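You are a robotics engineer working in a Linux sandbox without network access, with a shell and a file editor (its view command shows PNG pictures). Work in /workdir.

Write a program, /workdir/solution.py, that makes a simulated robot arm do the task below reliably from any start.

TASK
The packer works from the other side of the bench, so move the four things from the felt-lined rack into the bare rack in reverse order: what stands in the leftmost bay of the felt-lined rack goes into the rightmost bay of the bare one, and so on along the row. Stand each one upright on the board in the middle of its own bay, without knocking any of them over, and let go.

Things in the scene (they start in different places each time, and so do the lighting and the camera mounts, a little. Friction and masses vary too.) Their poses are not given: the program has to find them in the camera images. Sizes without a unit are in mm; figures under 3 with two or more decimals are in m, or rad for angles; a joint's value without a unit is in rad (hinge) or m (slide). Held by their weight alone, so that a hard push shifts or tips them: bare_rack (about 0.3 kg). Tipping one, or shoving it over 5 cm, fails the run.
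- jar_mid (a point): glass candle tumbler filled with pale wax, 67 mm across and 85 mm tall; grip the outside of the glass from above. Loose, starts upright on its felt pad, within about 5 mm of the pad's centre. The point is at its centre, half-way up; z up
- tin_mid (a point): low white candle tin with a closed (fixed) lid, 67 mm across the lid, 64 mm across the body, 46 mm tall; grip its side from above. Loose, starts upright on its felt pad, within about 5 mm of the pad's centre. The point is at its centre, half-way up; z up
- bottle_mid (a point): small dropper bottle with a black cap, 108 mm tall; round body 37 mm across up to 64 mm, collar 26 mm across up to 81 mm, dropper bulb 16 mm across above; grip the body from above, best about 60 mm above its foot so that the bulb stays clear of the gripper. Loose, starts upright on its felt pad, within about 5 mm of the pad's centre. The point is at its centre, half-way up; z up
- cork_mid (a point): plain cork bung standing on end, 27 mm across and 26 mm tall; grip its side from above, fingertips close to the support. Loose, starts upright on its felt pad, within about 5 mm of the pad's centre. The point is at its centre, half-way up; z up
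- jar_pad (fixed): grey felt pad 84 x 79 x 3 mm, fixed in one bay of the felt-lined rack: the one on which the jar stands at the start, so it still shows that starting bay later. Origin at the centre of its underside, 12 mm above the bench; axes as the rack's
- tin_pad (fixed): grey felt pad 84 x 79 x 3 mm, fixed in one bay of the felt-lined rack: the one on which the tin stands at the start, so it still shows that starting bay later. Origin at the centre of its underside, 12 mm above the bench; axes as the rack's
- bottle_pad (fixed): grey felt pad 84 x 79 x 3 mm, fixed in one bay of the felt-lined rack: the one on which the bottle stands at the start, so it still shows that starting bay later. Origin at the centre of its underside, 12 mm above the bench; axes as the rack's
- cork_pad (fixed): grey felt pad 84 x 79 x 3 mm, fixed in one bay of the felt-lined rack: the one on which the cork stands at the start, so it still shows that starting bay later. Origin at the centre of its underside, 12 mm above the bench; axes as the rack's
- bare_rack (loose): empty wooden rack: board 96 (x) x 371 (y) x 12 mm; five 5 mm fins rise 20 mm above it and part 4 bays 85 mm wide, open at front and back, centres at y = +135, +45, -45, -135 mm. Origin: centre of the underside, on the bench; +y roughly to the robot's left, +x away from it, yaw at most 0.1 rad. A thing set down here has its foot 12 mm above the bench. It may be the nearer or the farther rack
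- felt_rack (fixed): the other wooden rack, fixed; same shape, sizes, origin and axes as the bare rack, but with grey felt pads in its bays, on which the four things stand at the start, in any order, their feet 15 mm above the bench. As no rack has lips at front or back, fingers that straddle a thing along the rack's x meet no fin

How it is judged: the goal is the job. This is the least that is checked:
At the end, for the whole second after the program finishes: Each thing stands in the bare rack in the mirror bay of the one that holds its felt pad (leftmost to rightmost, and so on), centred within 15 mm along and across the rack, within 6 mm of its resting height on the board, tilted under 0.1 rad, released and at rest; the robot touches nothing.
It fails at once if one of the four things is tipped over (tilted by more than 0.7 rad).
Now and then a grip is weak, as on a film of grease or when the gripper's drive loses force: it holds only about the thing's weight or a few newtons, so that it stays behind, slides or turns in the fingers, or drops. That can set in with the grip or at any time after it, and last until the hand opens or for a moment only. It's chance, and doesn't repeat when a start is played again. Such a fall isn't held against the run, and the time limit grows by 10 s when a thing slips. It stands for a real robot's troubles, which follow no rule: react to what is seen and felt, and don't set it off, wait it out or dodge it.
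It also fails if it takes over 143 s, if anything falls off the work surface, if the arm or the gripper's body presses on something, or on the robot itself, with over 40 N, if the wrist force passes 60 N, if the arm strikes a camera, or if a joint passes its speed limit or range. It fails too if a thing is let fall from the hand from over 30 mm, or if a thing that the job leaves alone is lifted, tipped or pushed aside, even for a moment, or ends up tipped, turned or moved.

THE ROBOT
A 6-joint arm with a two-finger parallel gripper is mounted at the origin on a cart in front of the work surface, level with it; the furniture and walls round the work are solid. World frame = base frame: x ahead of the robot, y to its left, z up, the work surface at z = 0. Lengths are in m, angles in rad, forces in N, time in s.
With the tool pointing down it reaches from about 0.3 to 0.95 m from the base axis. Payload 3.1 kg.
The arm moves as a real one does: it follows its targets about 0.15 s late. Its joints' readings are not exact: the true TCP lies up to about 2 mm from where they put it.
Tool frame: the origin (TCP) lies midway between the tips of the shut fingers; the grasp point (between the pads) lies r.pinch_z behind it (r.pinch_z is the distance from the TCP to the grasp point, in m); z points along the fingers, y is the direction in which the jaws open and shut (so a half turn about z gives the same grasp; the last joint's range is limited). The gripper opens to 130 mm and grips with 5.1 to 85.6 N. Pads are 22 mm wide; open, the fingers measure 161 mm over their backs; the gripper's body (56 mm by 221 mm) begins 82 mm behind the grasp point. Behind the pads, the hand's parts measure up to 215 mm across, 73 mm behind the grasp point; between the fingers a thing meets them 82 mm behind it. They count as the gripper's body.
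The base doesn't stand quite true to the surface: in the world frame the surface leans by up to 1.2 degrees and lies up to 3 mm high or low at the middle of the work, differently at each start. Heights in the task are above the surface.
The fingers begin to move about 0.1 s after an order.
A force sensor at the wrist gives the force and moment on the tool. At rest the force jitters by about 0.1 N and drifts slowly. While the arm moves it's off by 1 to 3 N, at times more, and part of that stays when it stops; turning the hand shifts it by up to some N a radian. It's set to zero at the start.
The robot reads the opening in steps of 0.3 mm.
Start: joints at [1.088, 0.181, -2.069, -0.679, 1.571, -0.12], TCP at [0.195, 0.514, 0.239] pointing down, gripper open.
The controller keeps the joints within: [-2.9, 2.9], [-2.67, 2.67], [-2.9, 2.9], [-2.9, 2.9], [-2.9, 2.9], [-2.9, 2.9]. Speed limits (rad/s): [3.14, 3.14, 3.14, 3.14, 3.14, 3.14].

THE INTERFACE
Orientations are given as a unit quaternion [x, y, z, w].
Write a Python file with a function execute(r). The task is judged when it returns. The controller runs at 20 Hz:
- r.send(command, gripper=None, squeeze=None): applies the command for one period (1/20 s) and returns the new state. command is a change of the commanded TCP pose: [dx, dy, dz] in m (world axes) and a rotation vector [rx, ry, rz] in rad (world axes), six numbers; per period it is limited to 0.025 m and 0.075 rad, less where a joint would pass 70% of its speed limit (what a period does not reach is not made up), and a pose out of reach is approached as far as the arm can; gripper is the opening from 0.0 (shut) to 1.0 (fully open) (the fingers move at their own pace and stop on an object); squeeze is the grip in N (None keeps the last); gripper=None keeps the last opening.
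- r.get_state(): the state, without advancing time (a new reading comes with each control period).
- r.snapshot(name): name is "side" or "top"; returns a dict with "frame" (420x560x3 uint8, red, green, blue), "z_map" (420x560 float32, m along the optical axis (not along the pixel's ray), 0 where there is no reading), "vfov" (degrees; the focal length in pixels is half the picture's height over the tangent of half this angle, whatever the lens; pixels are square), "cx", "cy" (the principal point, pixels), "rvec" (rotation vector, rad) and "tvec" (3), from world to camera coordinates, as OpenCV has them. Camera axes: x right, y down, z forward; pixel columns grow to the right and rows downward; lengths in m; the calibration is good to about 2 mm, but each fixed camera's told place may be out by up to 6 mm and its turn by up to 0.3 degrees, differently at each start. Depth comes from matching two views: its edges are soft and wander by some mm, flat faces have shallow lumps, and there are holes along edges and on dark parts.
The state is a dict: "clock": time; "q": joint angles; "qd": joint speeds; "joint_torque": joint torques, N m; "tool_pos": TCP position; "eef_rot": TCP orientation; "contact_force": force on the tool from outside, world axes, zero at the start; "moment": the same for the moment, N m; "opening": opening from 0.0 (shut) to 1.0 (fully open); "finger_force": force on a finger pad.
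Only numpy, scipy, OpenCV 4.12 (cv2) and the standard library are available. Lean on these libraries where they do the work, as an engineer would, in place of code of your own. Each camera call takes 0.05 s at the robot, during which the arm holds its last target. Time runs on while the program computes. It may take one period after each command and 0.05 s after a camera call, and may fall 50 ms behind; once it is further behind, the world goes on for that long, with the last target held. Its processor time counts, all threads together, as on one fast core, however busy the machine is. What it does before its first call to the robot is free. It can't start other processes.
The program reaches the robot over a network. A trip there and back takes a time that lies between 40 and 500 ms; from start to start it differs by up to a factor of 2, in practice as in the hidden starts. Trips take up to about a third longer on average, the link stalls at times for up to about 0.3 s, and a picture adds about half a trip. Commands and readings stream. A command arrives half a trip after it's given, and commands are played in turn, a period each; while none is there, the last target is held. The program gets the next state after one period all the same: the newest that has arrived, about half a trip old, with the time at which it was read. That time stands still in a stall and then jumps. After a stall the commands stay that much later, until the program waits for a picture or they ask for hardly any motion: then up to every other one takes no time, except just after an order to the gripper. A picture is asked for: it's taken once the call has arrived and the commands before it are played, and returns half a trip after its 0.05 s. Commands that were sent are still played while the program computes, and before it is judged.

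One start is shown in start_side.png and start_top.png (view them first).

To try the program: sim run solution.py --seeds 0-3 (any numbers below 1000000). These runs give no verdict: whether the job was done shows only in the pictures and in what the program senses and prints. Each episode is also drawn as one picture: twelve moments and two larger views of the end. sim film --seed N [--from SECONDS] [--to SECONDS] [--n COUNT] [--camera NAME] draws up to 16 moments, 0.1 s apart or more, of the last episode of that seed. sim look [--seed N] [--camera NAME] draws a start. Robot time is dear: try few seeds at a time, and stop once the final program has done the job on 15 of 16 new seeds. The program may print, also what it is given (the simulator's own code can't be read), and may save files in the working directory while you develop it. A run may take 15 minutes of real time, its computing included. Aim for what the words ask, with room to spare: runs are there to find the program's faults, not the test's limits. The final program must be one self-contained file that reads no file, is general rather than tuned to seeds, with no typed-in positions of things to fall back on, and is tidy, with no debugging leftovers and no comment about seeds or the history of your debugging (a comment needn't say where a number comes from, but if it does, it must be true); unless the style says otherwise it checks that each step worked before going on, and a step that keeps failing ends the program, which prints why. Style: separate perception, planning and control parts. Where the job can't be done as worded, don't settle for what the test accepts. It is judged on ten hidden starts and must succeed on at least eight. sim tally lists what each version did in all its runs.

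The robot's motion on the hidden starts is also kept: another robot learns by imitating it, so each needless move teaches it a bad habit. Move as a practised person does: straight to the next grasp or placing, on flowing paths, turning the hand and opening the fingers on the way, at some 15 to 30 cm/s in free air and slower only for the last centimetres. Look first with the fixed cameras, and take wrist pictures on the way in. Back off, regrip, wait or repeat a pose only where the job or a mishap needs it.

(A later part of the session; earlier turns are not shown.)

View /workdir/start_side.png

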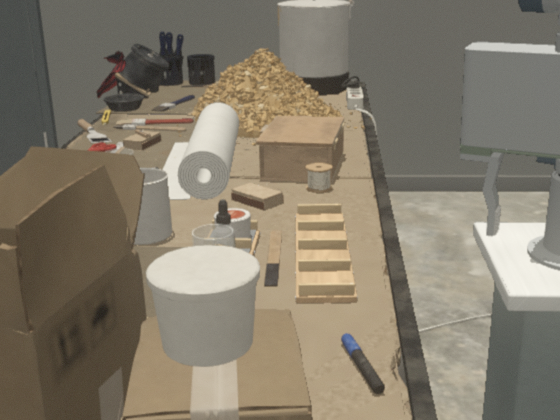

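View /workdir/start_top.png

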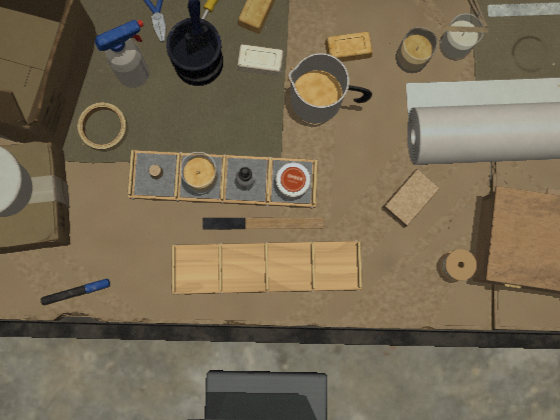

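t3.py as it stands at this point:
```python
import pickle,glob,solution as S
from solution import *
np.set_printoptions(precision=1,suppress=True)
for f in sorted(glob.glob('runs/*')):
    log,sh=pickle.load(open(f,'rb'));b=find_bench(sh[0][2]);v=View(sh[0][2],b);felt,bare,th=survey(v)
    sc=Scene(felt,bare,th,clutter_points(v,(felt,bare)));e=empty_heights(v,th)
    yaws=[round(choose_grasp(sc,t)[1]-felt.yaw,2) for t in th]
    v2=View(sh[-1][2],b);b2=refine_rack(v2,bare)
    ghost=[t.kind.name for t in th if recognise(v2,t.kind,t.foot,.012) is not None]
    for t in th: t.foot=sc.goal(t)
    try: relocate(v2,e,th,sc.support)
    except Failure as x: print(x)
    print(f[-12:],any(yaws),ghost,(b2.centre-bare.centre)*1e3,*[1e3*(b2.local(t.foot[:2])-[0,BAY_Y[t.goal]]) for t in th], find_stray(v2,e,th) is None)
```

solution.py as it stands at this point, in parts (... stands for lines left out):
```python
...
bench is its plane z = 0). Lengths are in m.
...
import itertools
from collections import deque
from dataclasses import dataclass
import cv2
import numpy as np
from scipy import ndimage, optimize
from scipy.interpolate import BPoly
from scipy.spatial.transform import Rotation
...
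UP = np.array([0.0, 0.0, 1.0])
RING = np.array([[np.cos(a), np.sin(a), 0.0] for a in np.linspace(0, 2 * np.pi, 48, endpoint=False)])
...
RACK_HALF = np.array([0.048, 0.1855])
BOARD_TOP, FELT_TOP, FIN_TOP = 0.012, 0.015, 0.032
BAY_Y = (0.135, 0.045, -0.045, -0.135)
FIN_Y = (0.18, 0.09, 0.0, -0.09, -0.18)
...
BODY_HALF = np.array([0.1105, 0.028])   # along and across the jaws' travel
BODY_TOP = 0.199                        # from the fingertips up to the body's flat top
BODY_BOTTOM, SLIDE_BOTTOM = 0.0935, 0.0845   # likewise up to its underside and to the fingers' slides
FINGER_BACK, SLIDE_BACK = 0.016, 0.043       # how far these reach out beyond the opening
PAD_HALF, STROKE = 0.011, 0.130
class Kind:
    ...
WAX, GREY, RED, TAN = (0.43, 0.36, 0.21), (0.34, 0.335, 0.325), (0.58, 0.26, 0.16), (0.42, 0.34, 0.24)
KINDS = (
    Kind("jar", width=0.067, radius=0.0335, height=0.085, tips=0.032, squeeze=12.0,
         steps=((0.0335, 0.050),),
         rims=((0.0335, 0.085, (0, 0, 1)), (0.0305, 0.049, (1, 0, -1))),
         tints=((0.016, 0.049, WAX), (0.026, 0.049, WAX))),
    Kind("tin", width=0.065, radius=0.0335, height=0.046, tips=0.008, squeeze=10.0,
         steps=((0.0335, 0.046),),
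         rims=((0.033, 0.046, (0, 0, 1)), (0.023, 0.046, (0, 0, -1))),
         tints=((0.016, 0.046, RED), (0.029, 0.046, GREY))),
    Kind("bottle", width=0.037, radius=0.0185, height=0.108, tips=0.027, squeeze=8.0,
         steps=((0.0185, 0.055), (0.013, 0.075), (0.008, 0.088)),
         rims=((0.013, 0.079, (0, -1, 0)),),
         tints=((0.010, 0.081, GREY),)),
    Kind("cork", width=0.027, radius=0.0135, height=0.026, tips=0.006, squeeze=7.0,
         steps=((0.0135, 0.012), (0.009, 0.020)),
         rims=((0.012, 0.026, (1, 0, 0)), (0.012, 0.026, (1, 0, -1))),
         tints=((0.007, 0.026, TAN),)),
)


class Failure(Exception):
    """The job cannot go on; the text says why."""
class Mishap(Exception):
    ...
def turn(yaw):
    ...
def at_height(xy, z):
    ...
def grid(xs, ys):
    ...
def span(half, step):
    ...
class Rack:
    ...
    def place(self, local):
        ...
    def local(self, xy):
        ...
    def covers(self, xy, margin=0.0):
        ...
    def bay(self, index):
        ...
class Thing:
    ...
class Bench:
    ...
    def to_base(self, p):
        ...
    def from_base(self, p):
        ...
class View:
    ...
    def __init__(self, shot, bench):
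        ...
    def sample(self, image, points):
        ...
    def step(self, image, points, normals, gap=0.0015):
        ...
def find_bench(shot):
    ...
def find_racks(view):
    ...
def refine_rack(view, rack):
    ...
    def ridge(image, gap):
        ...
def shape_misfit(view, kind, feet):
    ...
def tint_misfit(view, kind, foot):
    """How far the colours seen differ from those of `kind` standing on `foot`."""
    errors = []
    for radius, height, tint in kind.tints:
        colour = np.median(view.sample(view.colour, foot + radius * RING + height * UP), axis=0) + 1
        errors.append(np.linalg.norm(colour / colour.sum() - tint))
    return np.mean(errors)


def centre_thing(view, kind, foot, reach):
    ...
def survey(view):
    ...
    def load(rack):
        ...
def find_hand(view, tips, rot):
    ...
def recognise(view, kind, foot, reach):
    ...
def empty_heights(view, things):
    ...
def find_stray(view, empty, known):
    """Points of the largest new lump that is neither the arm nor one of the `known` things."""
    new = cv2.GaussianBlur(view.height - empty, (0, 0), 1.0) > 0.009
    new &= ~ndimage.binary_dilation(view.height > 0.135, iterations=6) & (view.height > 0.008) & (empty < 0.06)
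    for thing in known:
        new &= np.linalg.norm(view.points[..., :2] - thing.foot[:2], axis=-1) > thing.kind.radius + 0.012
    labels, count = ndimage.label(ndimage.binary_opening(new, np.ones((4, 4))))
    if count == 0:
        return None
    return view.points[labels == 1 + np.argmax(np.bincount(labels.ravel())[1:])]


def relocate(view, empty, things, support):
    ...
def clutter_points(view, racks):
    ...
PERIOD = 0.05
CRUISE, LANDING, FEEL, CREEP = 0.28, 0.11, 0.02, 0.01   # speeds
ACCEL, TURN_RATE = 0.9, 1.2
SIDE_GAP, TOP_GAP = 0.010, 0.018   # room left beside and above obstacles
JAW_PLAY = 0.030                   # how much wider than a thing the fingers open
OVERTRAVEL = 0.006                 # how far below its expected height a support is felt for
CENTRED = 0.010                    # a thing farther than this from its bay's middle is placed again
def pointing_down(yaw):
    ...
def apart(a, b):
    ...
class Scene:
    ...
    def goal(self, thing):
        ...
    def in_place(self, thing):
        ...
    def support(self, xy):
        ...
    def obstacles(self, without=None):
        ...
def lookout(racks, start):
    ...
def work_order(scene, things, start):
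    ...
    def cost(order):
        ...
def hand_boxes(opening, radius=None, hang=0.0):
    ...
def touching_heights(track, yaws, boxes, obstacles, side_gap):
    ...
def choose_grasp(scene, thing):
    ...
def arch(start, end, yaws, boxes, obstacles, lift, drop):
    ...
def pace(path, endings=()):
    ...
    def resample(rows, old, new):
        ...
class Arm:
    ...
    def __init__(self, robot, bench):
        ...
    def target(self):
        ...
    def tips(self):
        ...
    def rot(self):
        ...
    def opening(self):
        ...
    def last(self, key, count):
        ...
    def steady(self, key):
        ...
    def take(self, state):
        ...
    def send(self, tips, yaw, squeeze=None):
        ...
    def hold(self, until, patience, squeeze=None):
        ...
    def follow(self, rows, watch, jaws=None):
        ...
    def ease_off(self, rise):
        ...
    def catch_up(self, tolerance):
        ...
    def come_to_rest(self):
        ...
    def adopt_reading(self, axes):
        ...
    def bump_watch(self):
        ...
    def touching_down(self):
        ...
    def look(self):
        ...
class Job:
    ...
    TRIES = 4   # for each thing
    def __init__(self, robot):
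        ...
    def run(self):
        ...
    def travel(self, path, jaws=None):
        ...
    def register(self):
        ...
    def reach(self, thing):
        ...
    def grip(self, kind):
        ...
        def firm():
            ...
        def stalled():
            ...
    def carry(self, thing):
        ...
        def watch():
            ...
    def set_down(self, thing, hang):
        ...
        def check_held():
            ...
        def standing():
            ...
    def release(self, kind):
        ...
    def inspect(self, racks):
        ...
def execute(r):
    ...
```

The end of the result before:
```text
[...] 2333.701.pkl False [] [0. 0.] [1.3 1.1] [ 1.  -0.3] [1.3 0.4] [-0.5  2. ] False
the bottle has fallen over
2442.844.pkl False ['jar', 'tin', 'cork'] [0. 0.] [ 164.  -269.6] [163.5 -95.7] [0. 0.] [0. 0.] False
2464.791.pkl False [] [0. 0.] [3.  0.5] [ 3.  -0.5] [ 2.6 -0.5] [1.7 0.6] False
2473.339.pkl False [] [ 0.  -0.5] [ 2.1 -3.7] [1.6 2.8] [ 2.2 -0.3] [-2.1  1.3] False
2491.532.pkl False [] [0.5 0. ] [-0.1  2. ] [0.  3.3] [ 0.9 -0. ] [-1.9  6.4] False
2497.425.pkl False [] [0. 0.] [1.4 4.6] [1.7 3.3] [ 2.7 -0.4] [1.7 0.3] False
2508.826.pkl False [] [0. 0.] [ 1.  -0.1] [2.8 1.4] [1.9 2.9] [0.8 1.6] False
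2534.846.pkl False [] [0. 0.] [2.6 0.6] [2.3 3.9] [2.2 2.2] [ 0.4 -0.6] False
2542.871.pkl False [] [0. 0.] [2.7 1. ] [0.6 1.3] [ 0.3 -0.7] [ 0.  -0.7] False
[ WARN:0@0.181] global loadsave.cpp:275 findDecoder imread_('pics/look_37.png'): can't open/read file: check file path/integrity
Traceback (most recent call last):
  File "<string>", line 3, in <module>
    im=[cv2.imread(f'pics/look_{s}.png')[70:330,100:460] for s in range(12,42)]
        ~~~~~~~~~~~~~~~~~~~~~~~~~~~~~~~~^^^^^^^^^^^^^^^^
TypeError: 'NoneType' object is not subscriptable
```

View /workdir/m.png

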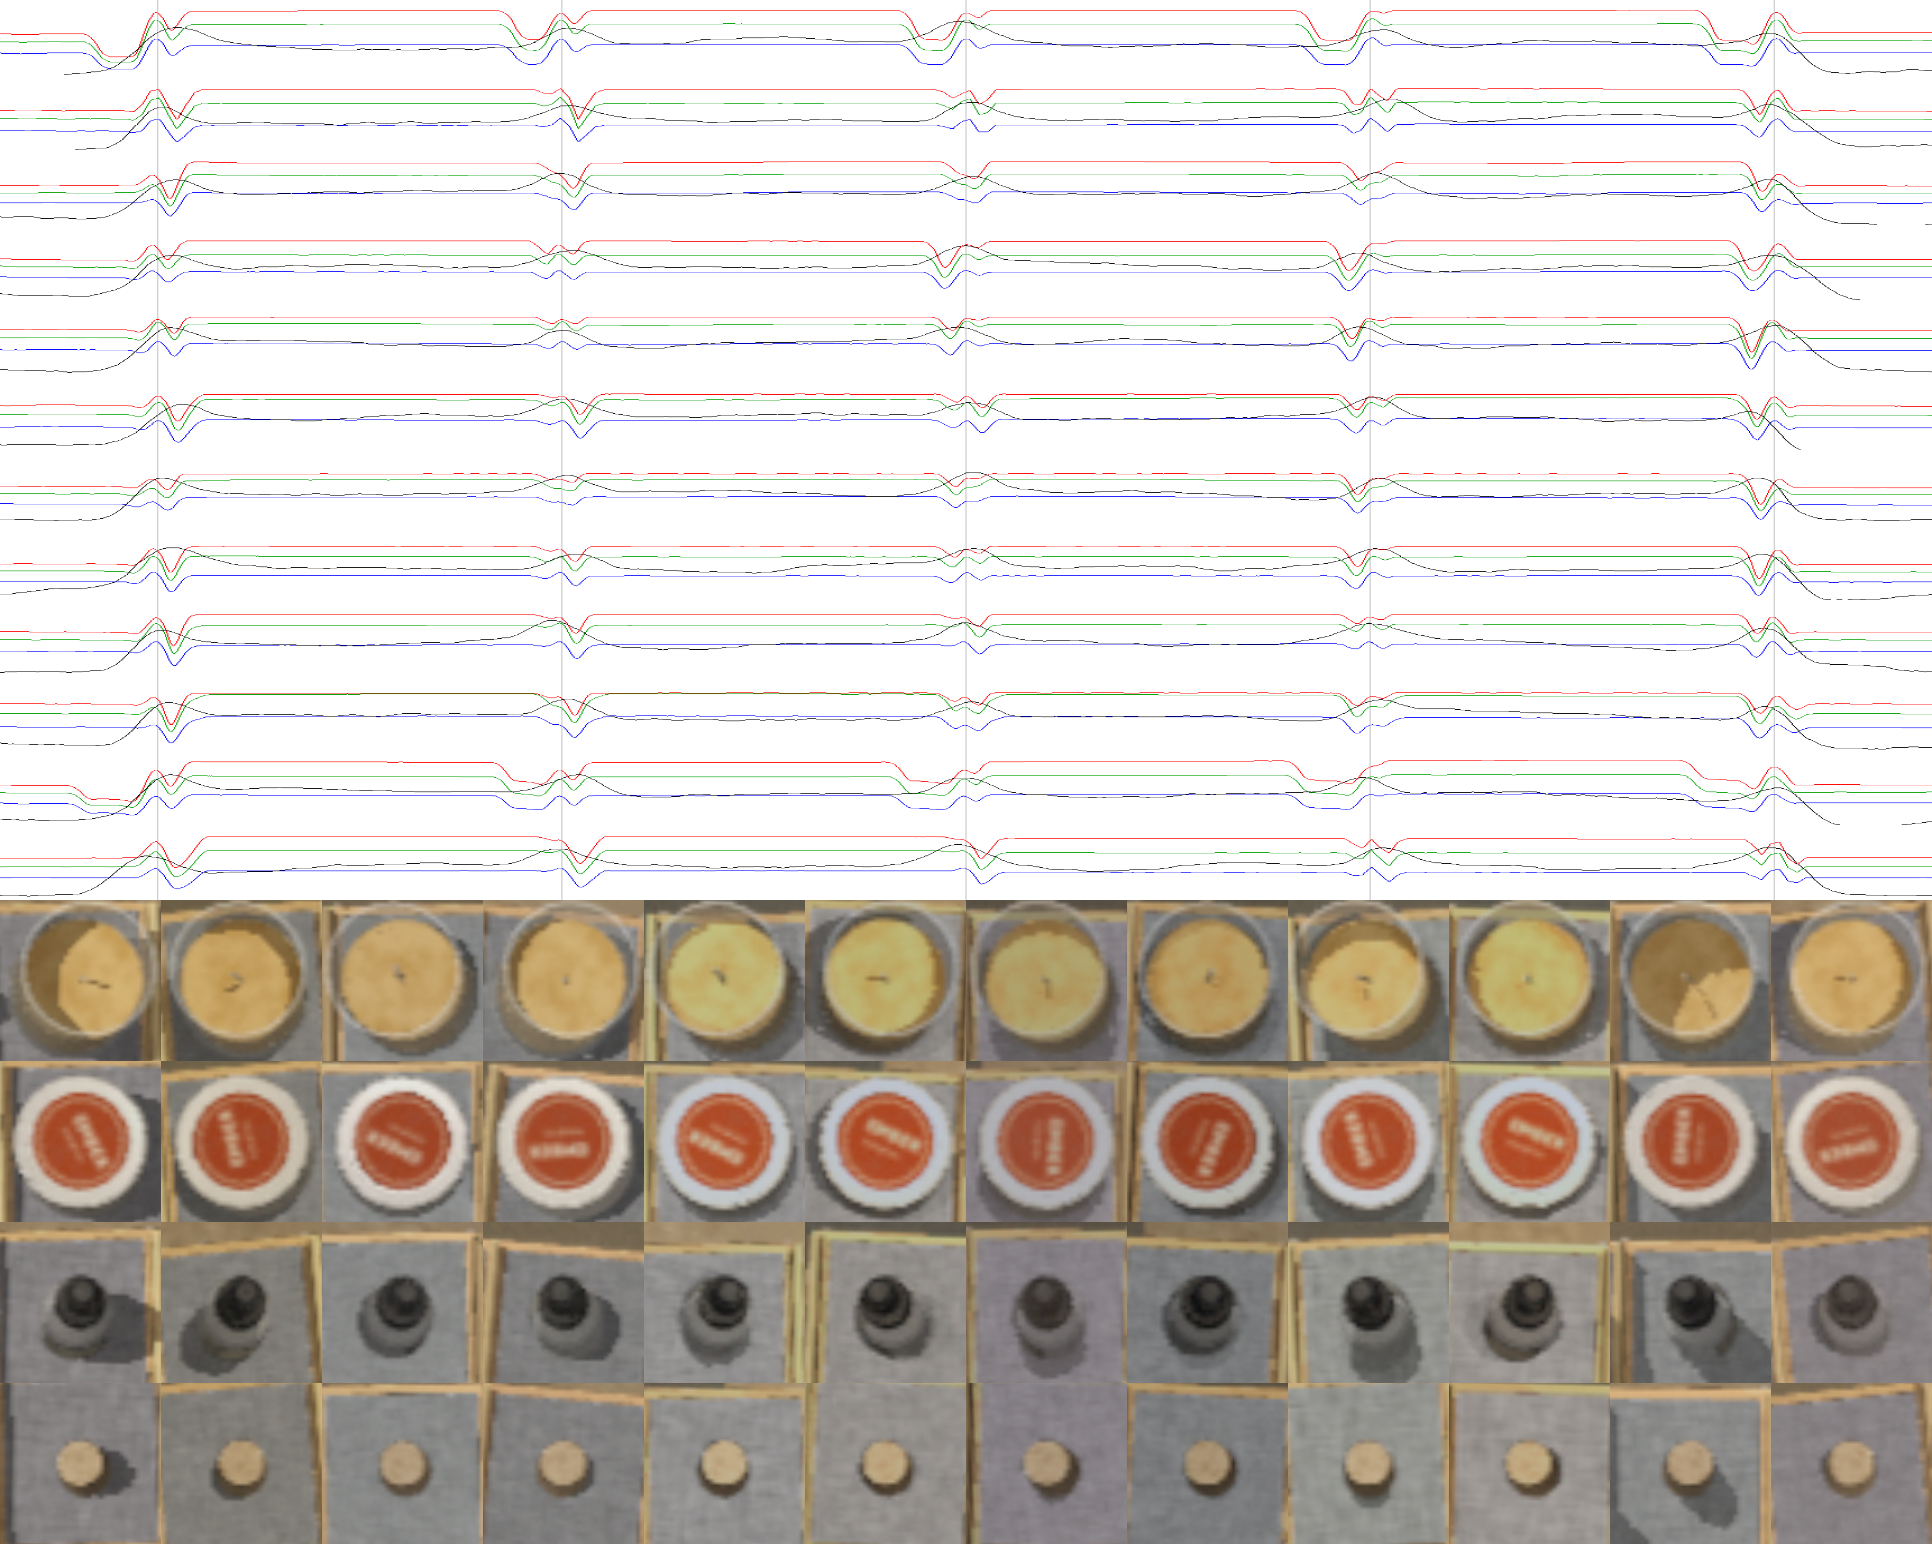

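```bash
cd /workdir; ls pics | grep look | tr '\n' ' '; sim look --seed 37 --camera top; python3 -c "
import cv2,numpy as np
im=[cv2.imread(f'pics/look_{s}.png')[70:330,100:460] for s in range(12,37)]
cv2.imwrite('m.png',np.vstack([np.hstack(im[i:i+5]) for i in range(0,25,5)]))"
cat > t4.py <<'E'
import pickle,glob
from solution import *
np.set_printoptions(precision=3,suppress=True)
T=[]
for f in sorted(glob.glob('runs/*')):
    log,sh=pickle.load(open(f,'rb'));b=find_bench(sh[0][2]);v=View(sh[0][2],b);felt,bare,th=survey(v)
    sc=Scene(felt,bare,th,None);e=empty_heights(v,th);v2=View(sh[-1][2],b)
    for t in th: t.foot=sc.goal(t)
    try: relocate(v2,e,th,sc.support)
    except Failure as x: continue
    l=find_stray(v2,e,th);print(None if l is None else (len(l),np.median(l,0)))
    T.append(np.vstack([v2.sample(v2.colour,at_height(x.foot[:2]-grid(span(.04,.0005),span(.04,.0005)),.012+z))[...,::-1] for x,z in zip(th,(.049,.046,.081,.026))]))
cv2.imwrite('m1.png',np.hstack(T).astype('u1'))
E
python3 t4.py
```

View /workdir/m.png

View /workdir/m1.png

```text
look_1.png look_10.png look_11.png look_12.png look_13.png look_14.png look_15.png look_16.png look_17.png look_18.png look_19.png look_2.png look_20.png look_21.png look_22.png look_23.png look_24.png look_25.png look_26.png look_27.png look_28.png look_29.png look_3.png look_30.png look_31.png look_32.png look_33.png look_34.png look_35.png look_36.png look_4.png look_5.png look_6.png look_7.png look_8.png look_9.png picture: /workdir/pics/look_37.png
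(214, array([ 0.428, -0.388,  0.034]))
(149, array([0.782, 0.393, 0.04 ]))
(322, array([0.561, 0.399, 0.047]))
(175, array([ 0.526, -0.409,  0.046]))
(219, array([0.802, 0.28 , 0.05 ]))
(125, array([0.841, 0.262, 0.041]))
(145, array([0.673, 0.419, 0.051]))
(182, array([ 0.475, -0.357,  0.032]))
(118, array([ 0.75 , -0.259,  0.042]))
(295, array([ 0.909, -0.256,  0.044]))
(258, array([ 0.661, -0.368,  0.045]))
```

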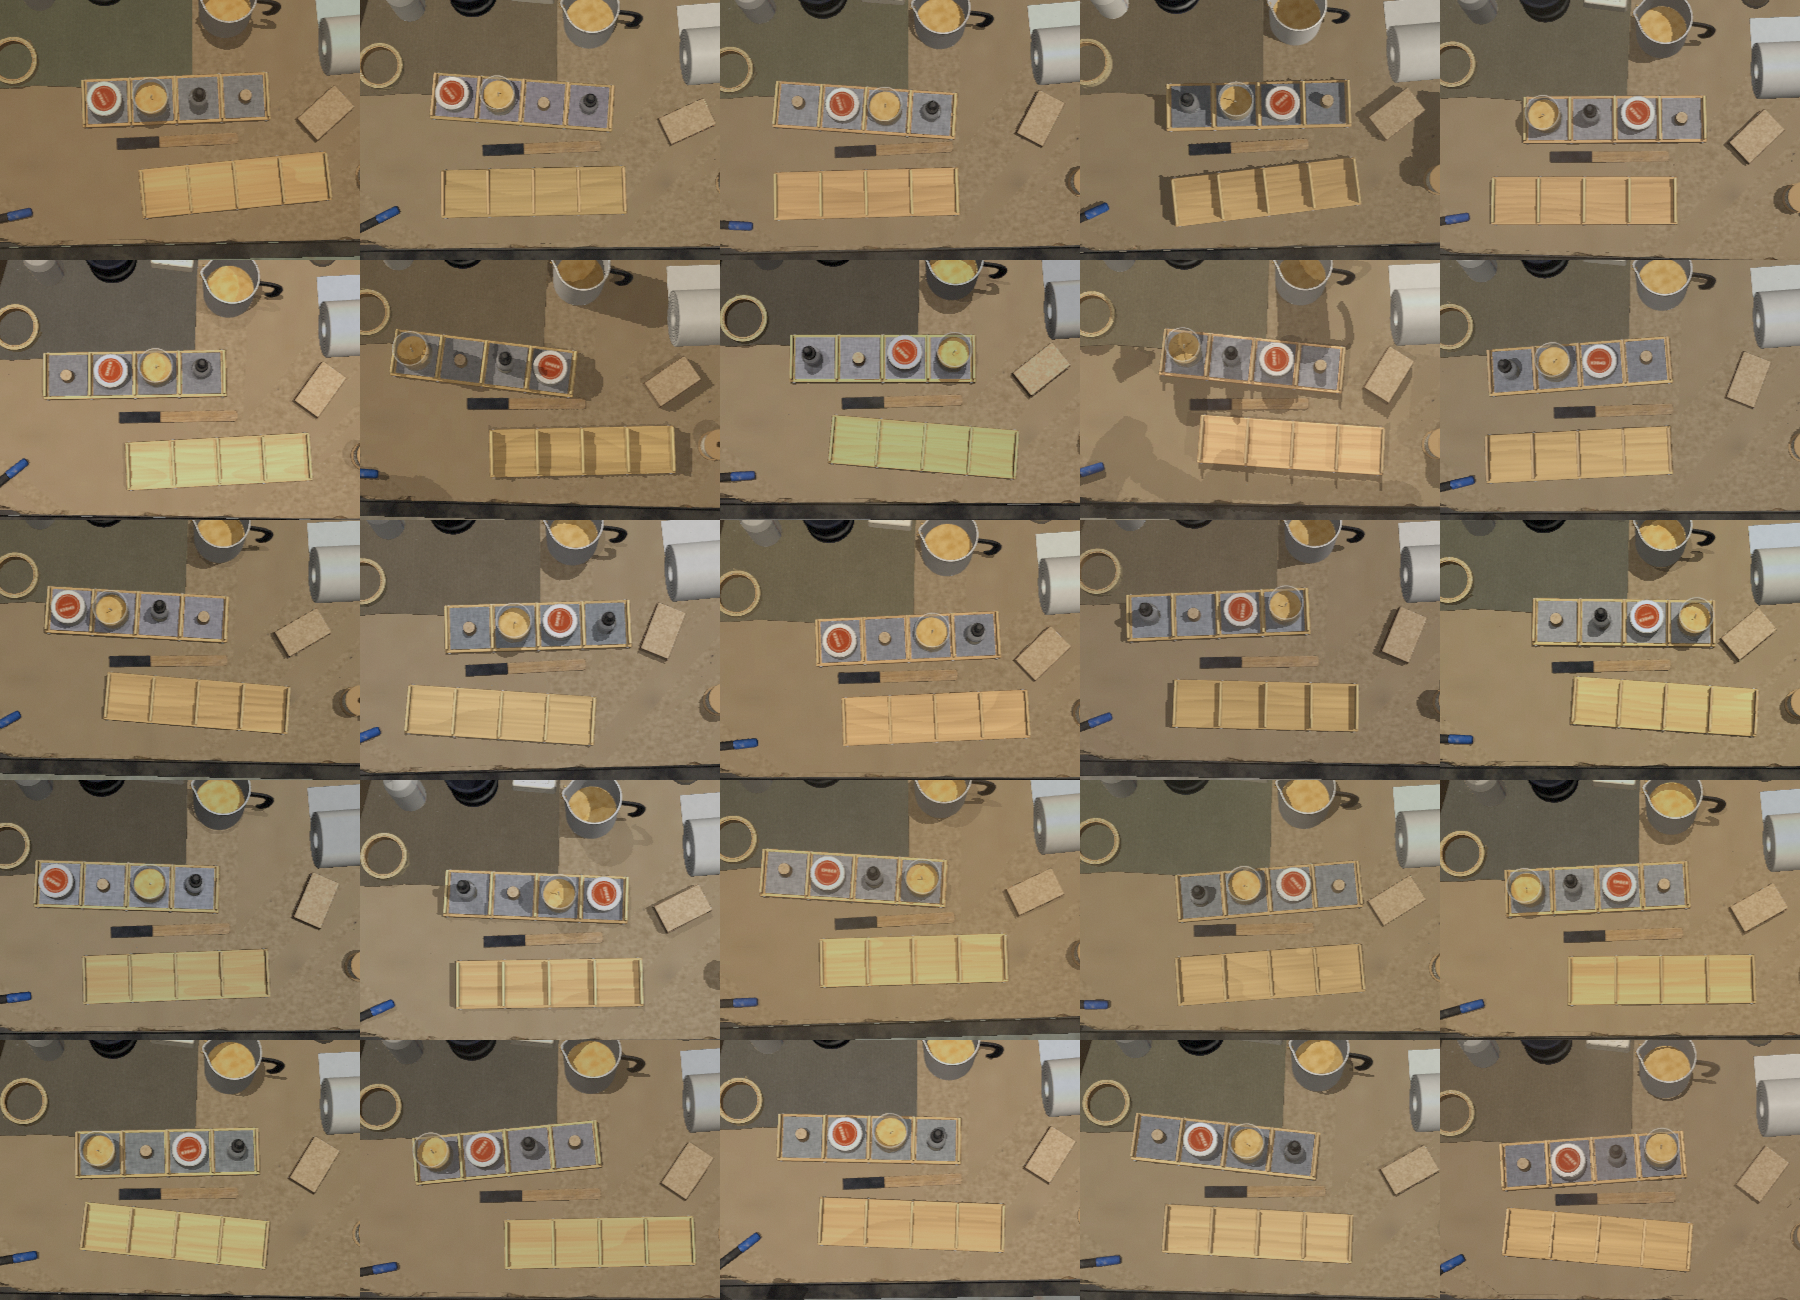

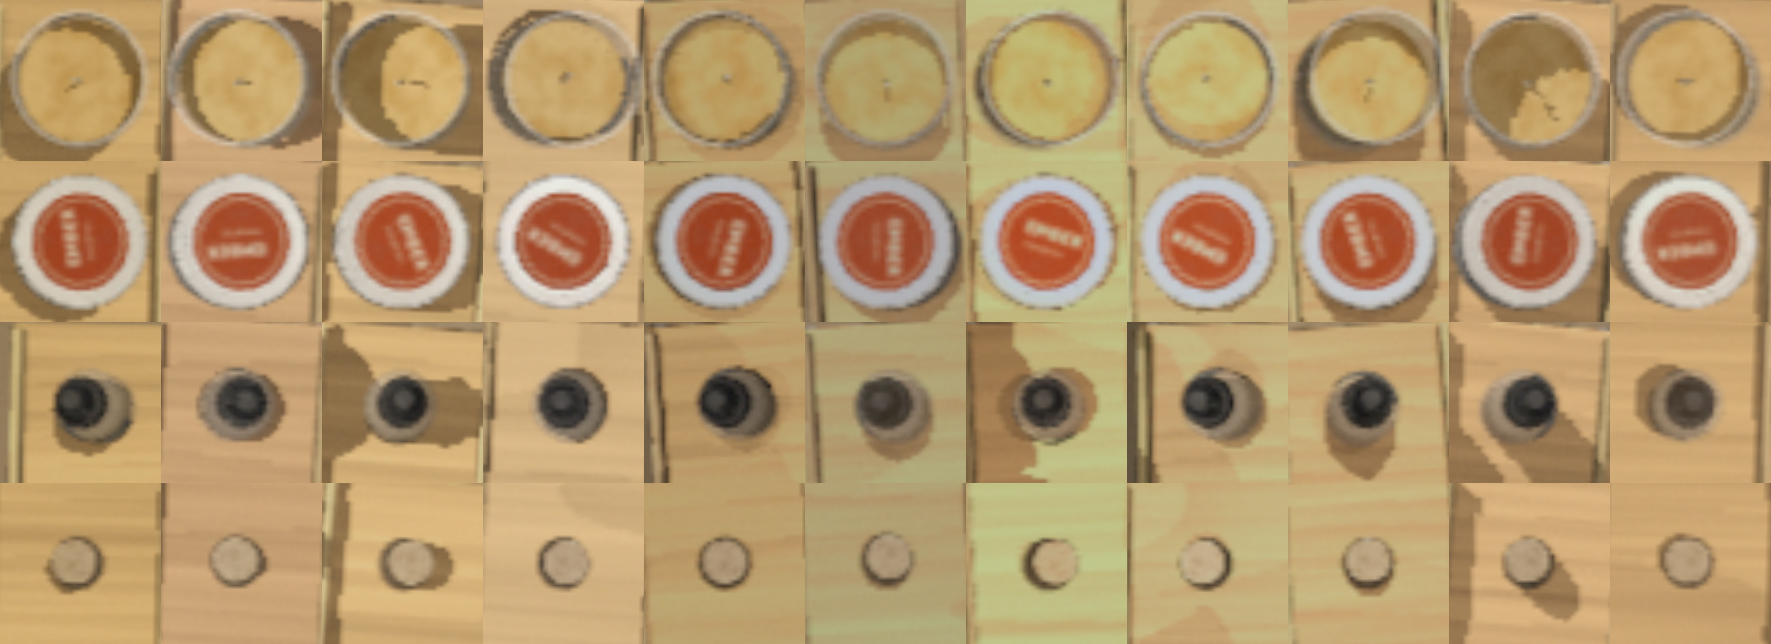

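```bash
cd /workdir; python3 - <<'E'
s=open('p0.py').read()
s=s.replace("rims=((0.012, 0.026, (1, 0, 0)), ","rims=((0.012, 0.026, (0, 0, 1)), ")
s=s.replace("axis=0) + 1\n","axis=0) + 8\n")
s=s.replace('''    new = cv2.GaussianBlur(view.height - empty, (0, 0), 1.0) > 0.009
    new &= ~ndimage.binary_dilation(view.height > 0.135, iterations=6) & (view.height > 0.008) & (empty < 0.06)
''','''    new = cv2.GaussianBlur(view.height, (0, 0), 1.0) - ndimage.maximum_filter(empty, 5) > 0.006
    new &= (view.height > 0.01) & ~ndimage.binary_dilation((view.height > 0.135) | (empty > 0.05), iterations=8)
''')
open('p0.py','w').write(s)
E
cat p0.py p1.py p2.py > solution.py; python3 t3.py; python3 t4.py;  cat solution.py harness.py > dev.py; sim run dev.py --seeds 15,18,19,20,26,28,33,36
```

```text
2326.379.pkl False [] [0. 0.] [3.3 1.4] [ 2.7 -1.6] [3.3 0.7] [2.3 0. ] True
2330.756.pkl False [] [-0.  -0.5] [2.6 2.3] [2.  0.6] [1.2 2.6] [1.6 1.6] True
2333.625.pkl False [] [0. 0.] [4.3 0. ] [4.  0.3] [3.3 0.3] [2.8 2.9] True
2333.701.pkl False [] [0. 0.] [1.3 1.1] [ 1.  -0.3] [1.3 0.4] [-0.8  2.6] True
the bottle has fallen over
2442.844.pkl False ['jar', 'tin', 'cork'] [0. 0.] [ 164.5 -269.8] [163.4 -95.5] [0. 0.] [0. 0.] False
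2464.791.pkl False [] [0. 0.] [3.  0.5] [ 3.  -0.5] [ 2.6 -0.5] [2.4 0.2] True
2473.339.pkl False [] [ 0.  -0.5] [ 2.1 -3.7] [1.6 2.8] [ 2.2 -0.3] [ 0.8 -0.6] True
2491.532.pkl False [] [0.5 0. ] [-0.1  2. ] [0.  3.3] [ 0.9 -0. ] [-1.9  6.4] True
2497.425.pkl False [] [0. 0.] [1.4 4.6] [1.7 3.3] [ 2.7 -0.4] [ 1.  -0.3] True
2508.826.pkl False [] [0. 0.] [ 1.  -0.1] [2.8 1.4] [1.9 2.9] [1.8 1.5] False
2534.846.pkl False [] [0. 0.] [2.6 0.6] [2.3 3.9] [2.2 2.2] [1.3 0.1] True
2542.871.pkl False [] [0. 0.] [2.7 1. ] [0.6 1.3] [ 0.3 -0.7] [1. 1.] True
None
None
None
None
None
None
None
None
(36, array([ 0.99 , -0.464,  0.012]))
None
None
seed 15: ran (26.51 s, 0.33 s of it while the program computed)
  peaks (forces smoothed over 0.04 s; joint_speed as a share of its limit): {'wrist_N': 17.87, 'joint_speed': 0.34}
  printed:
      off [-0.5  2.  -0.6]
      cork t=4.6 grip 22.9 ff 7.1 -> t=7.4 [0.8 0.5 2.1] [-3.5  1.6 11.5]
      bottle t=10.6 grip 36.1 ff 8.0 -> t=12.9 [1.  0.3 1.1] [-3.4  0.6 11.4]
      tin t=15.8 grip 66.5 ff 10.0 -> t=18.2 [ 1.2 -0.1  1.8] [-3.3  0.2 15. ]
      jar t=20.7 grip 66.0 ff 12.0 -> t=23.3 [1.  0.1 0.5] [-2.9  0.1 12.3]
      errors [('jar', [1.9, -0.1]), ('tin', [-0.2, 0.3]), ('bottle', [-0.1, 0.3]), ('cork', [-2.5, 7.5])]
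    Done: all four things stand in their bays.
    /workdir/runs/1799222937.501.pkl
seed 18: ran (24.9 s, 0.32 s of it while the program computed)
  peaks (forces smoothed over 0.04 s; joint_speed as a share of its limit): {'wrist_N': 21.42, 'joint_speed': 0.36}
  printed:
      off [ 2.5  2.5 -6.7]
      tin t=4.5 grip 66.0 ff 10.0 -> t=7.2 [ 1.4 -1.1  3.6] [-6.7  0.8 20.5]
      cork t=9.7 grip 23.7 ff 7.0 -> t=11.7 [ 0.5 -0.   0.9] [-4.3 -1.8 12.4]
      jar t=14.2 grip 66.3 ff 12.0 -> t=16.4 [1.2 0.3 2.2] [-4.3 -0.7 15.9]
      bottle t=19.2 grip 36.3 ff 8.0 -> t=21.8 [ 1.8 -0.1  3.7] [-4.5 -2.3 17. ]
      errors [('jar', [0.5, 1.7]), ('tin', [0.1, -1.3]), ('bottle', [-0.2, -2.3]), ('cork', [-0.1, 1.7])]
    Done: all four things stand in their bays.
    /workdir/runs/1799222937.925.pkl
seed 19: ran (26.07 s, 0.26 s of it while the program computed)
  peaks (forces smoothed over 0.04 s; joint_speed as a share of its limit): {'wrist_N': 18.77, 'joint_speed': 0.37}
  printed:
      off [ 4.5  5.5 -8.4]
      cork t=4.4 grip 23.5 ff 7.0 -> t=6.9 [ 1.5 -0.2  1.9] [-3.2  0.9 14. ]
      jar t=9.5 grip 66.0 ff 11.8 -> t=11.7 [1.2 0.9 1. ] [-2.3 -0.2 11.7]
      tin t=14.3 grip 66.0 ff 12.1 -> t=16.6 [ 1.3 -1.   1.7] [-2.5  0.4 12.3]
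      bottle t=19.8 grip 36.3 ff 8.0 -> t=22.7 [ 0.8  0.9 -0.3] [-1.3 -0.5 10.1]
      errors [('jar', [0.5, 2.3]), ('tin', [-0.5, -2.3]), ('bottle', [0.7, 1.7]), ('cork', [-1.2, 4.3])]
    Done: all four things stand in their bays.
    /workdir/runs/1799222938.657.pkl
seed 20: ran (25.45 s, 0.32 s of it while the program computed)
  peaks (forces smoothed over 0.04 s; joint_speed as a share of its limit): {'wrist_N': 18.93, 'joint_speed': 0.33}
  printed:
      off [-2.  -7.5  2.2]
      bottle t=4.7 grip 36.1 ff 8.0 -> t=7.6 [ 0.8 -0.7  1.1] [-3.6  0.5 11.2]
      tin t=10.6 grip 66.3 ff 10.0 -> t=12.7 [1.3 1.2 1.8] [-5.5 -0.5 15.1]
      jar t=15.2 grip 66.3 ff 12.0 -> t=17.4 [ 1.2 -0.6  1.4] [-4.3 -0.1 14. ]
      cork t=19.9 grip 23.2 ff 7.0 -> t=22.3 [1.3 0.1 2. ] [-4.9 -0.7 13.6]
      errors [('jar', [1.4, -1.3]), ('tin', [1.4, 1.0]), ('bottle', [0.3, -0.2]), ('cork', [0.3, -1.6])]
    Done: all four things stand in their bays.
    /workdir/runs/1799222931.148.pkl
seed 26: ran (25.16 s, 0.22 s of it while the program computed)
  peaks (forces smoothed over 0.04 s; joint_speed as a share of its limit): {'wrist_N': 20.36, 'joint_speed': 0.31}
  printed:
      off [-5.5  0.5  0.3]
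      bottle t=4.3 grip 36.3 ff 8.0 -> t=7.0 [ 1.  -0.6  2.4] [-3.5  0.7 14. ]
      tin t=9.7 grip 66.0 ff 10.0 -> t=11.9 [-0.4  1.7  1.2] [-4.1 -0.1  6.4]
      jar t=14.8 grip 66.3 ff 12.0 -> t=17.0 [ 1.4 -0.2  1.2] [-3.4  0.1 15.6]
      cork t=19.5 grip 23.7 ff 7.4 -> t=22.1 [ 0.8  0.4 -0. ] [-2.9 -0.9 11.9]
      errors [('jar', [1.9, 0.9]), ('tin', [1.6, 3.3]), ('bottle', [0.6, 1.7]), ('cork', [2.1, -1.1])]
    Done: all four things stand in their bays.
    /workdir/runs/1799222973.139.pkl
seed 28: ran (24.57 s, 0.32 s of it while the program computed)
  peaks (forces smoothed over 0.04 s; joint_speed as a share of its limit): {'wrist_N': 16.35, 'joint_speed': 0.31}
  printed:
      off [-2.5  5.   2.7]
      cork t=4.2 grip 23.7 ff 7.3 -> t=6.5 [0.8 0.8 2.5] [-2.6  1.  13.4]
      tin t=8.8 grip 66.3 ff 11.0 -> t=11.1 [ 1.4 -0.5  1.4] [-2.4 -0.7 12.5]
      jar t=13.6 grip 66.0 ff 12.0 -> t=15.7 [ 1.5 -0.7  2. ] [-2.8 -0.2 14.9]
      bottle t=18.5 grip 36.3 ff 8.0 -> t=21.4 [0.8 0.9 0.6] [-2.1 -0.8  9.4]
      errors [('jar', [2.9, -1.4]), ('tin', [3.4, -1.1]), ('bottle', [3.2, -1.1]), ('cork', [1.1, 1.5])]
    Done: all four things stand in their bays.
    /workdir/runs/1799222973.908.pkl
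seed 33: ran (25.16 s, 0.31 s of it while the program computed)
  peaks (forces smoothed over 0.04 s; joint_speed as a share of its limit): {'wrist_N': 16.42, 'joint_speed': 0.3}
  printed:
      off [ 0.  -2.   2.6]
      bottle t=4.6 grip 36.3 ff 7.8 -> t=7.5 [ 0.7 -2.1  1.8] [-2.9  0.5 11.1]
      jar t=10.4 grip 66.0 ff 12.0 -> t=12.5 [ 1.2 -0.6  1.6] [-2.6 -0.5 15. ]
      cork t=15.1 grip 23.2 ff 7.0 -> t=17.2 [0.8 0.8 0.8] [-3.1 -0.1 11.2]
      tin t=19.6 grip 66.0 ff 10.0 -> t=22.2 [0.7 1.  1.3] [-2.5 -0.9 10.9]
      errors [('jar', [1.3, 0.7]), ('tin', [1.3, 0.7]), ('bottle', [-0.0, -0.3]), ('cork', [0.0, 3.3])]
    Done: all four things stand in their bays.
    /workdir/runs/1799222976.954.pkl
seed 36: ran (32.17 s, 0.36 s of it while the program computed)
  peaks (forces smoothed over 0.04 s; joint_speed as a share of its limit): {'wrist_N': 20.98, 'joint_speed': 0.32}
  printed:
      off [-6.5 -5.   5. ]
      bottle t=4.6 grip 36.1 ff 7.8 -> t=7.2 [ 0.4 -2.2  2.1] [-1.2  0.7 10.8]
      tin t=10.3 grip 66.3 ff 11.0 -> t=12.4 [ 1.  -0.9  1.1] [-2.5  0.4 13.3]
      cork t=14.9 grip 23.2 ff 7.0 The cork came loose.
    -> t=15.7 [ 185.8 -141.5   34.6] [ 0.4  0.2 -0.1]
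    Looking again: the cork is not in the hand.
      errors [('jar', [176.0, 394.6]), ('tin', [2.3, 0.3]), ('bottle', [0.7, -0.0]), ('cork', [184.9, -143.5])]
      cork t=20.3 grip 22.9 ff 7.0 -> t=22.6 [0.5 1.6 0.8] [-2.  -0.2 11.1]
      jar t=25.5 grip 66.0 ff 12.0 -> t=28.8 [ 1.  -1.3  2. ] [-1.5  1.1 11. ]
      errors [('jar', [3.0, -1.3]), ('tin', [1.9, 0.3]), ('bottle', [0.4, -0.0]), ('cork', [0.4, 1.7])]
    Done: all four things stand in their bays.
    /workdir/runs/1799222991.992.pkl
seed 15 drawn, picture: /workdir/pics/film_32_15.png
seed 18 drawn, picture: /workdir/pics/film_32_18.png
seed 19 drawn, picture: /workdir/pics/film_32_19.png
seed 20 drawn, picture: /workdir/pics/film_32_20.png
seed 26 drawn, picture: /workdir/pics/film_32_26.png
seed 28 drawn, picture: /workdir/pics/film_32_28.png
seed 33 drawn, picture: /workdir/pics/film_32_33.png
seed 36 drawn, picture: /workdir/pics/film_32_36.png
8 run
```

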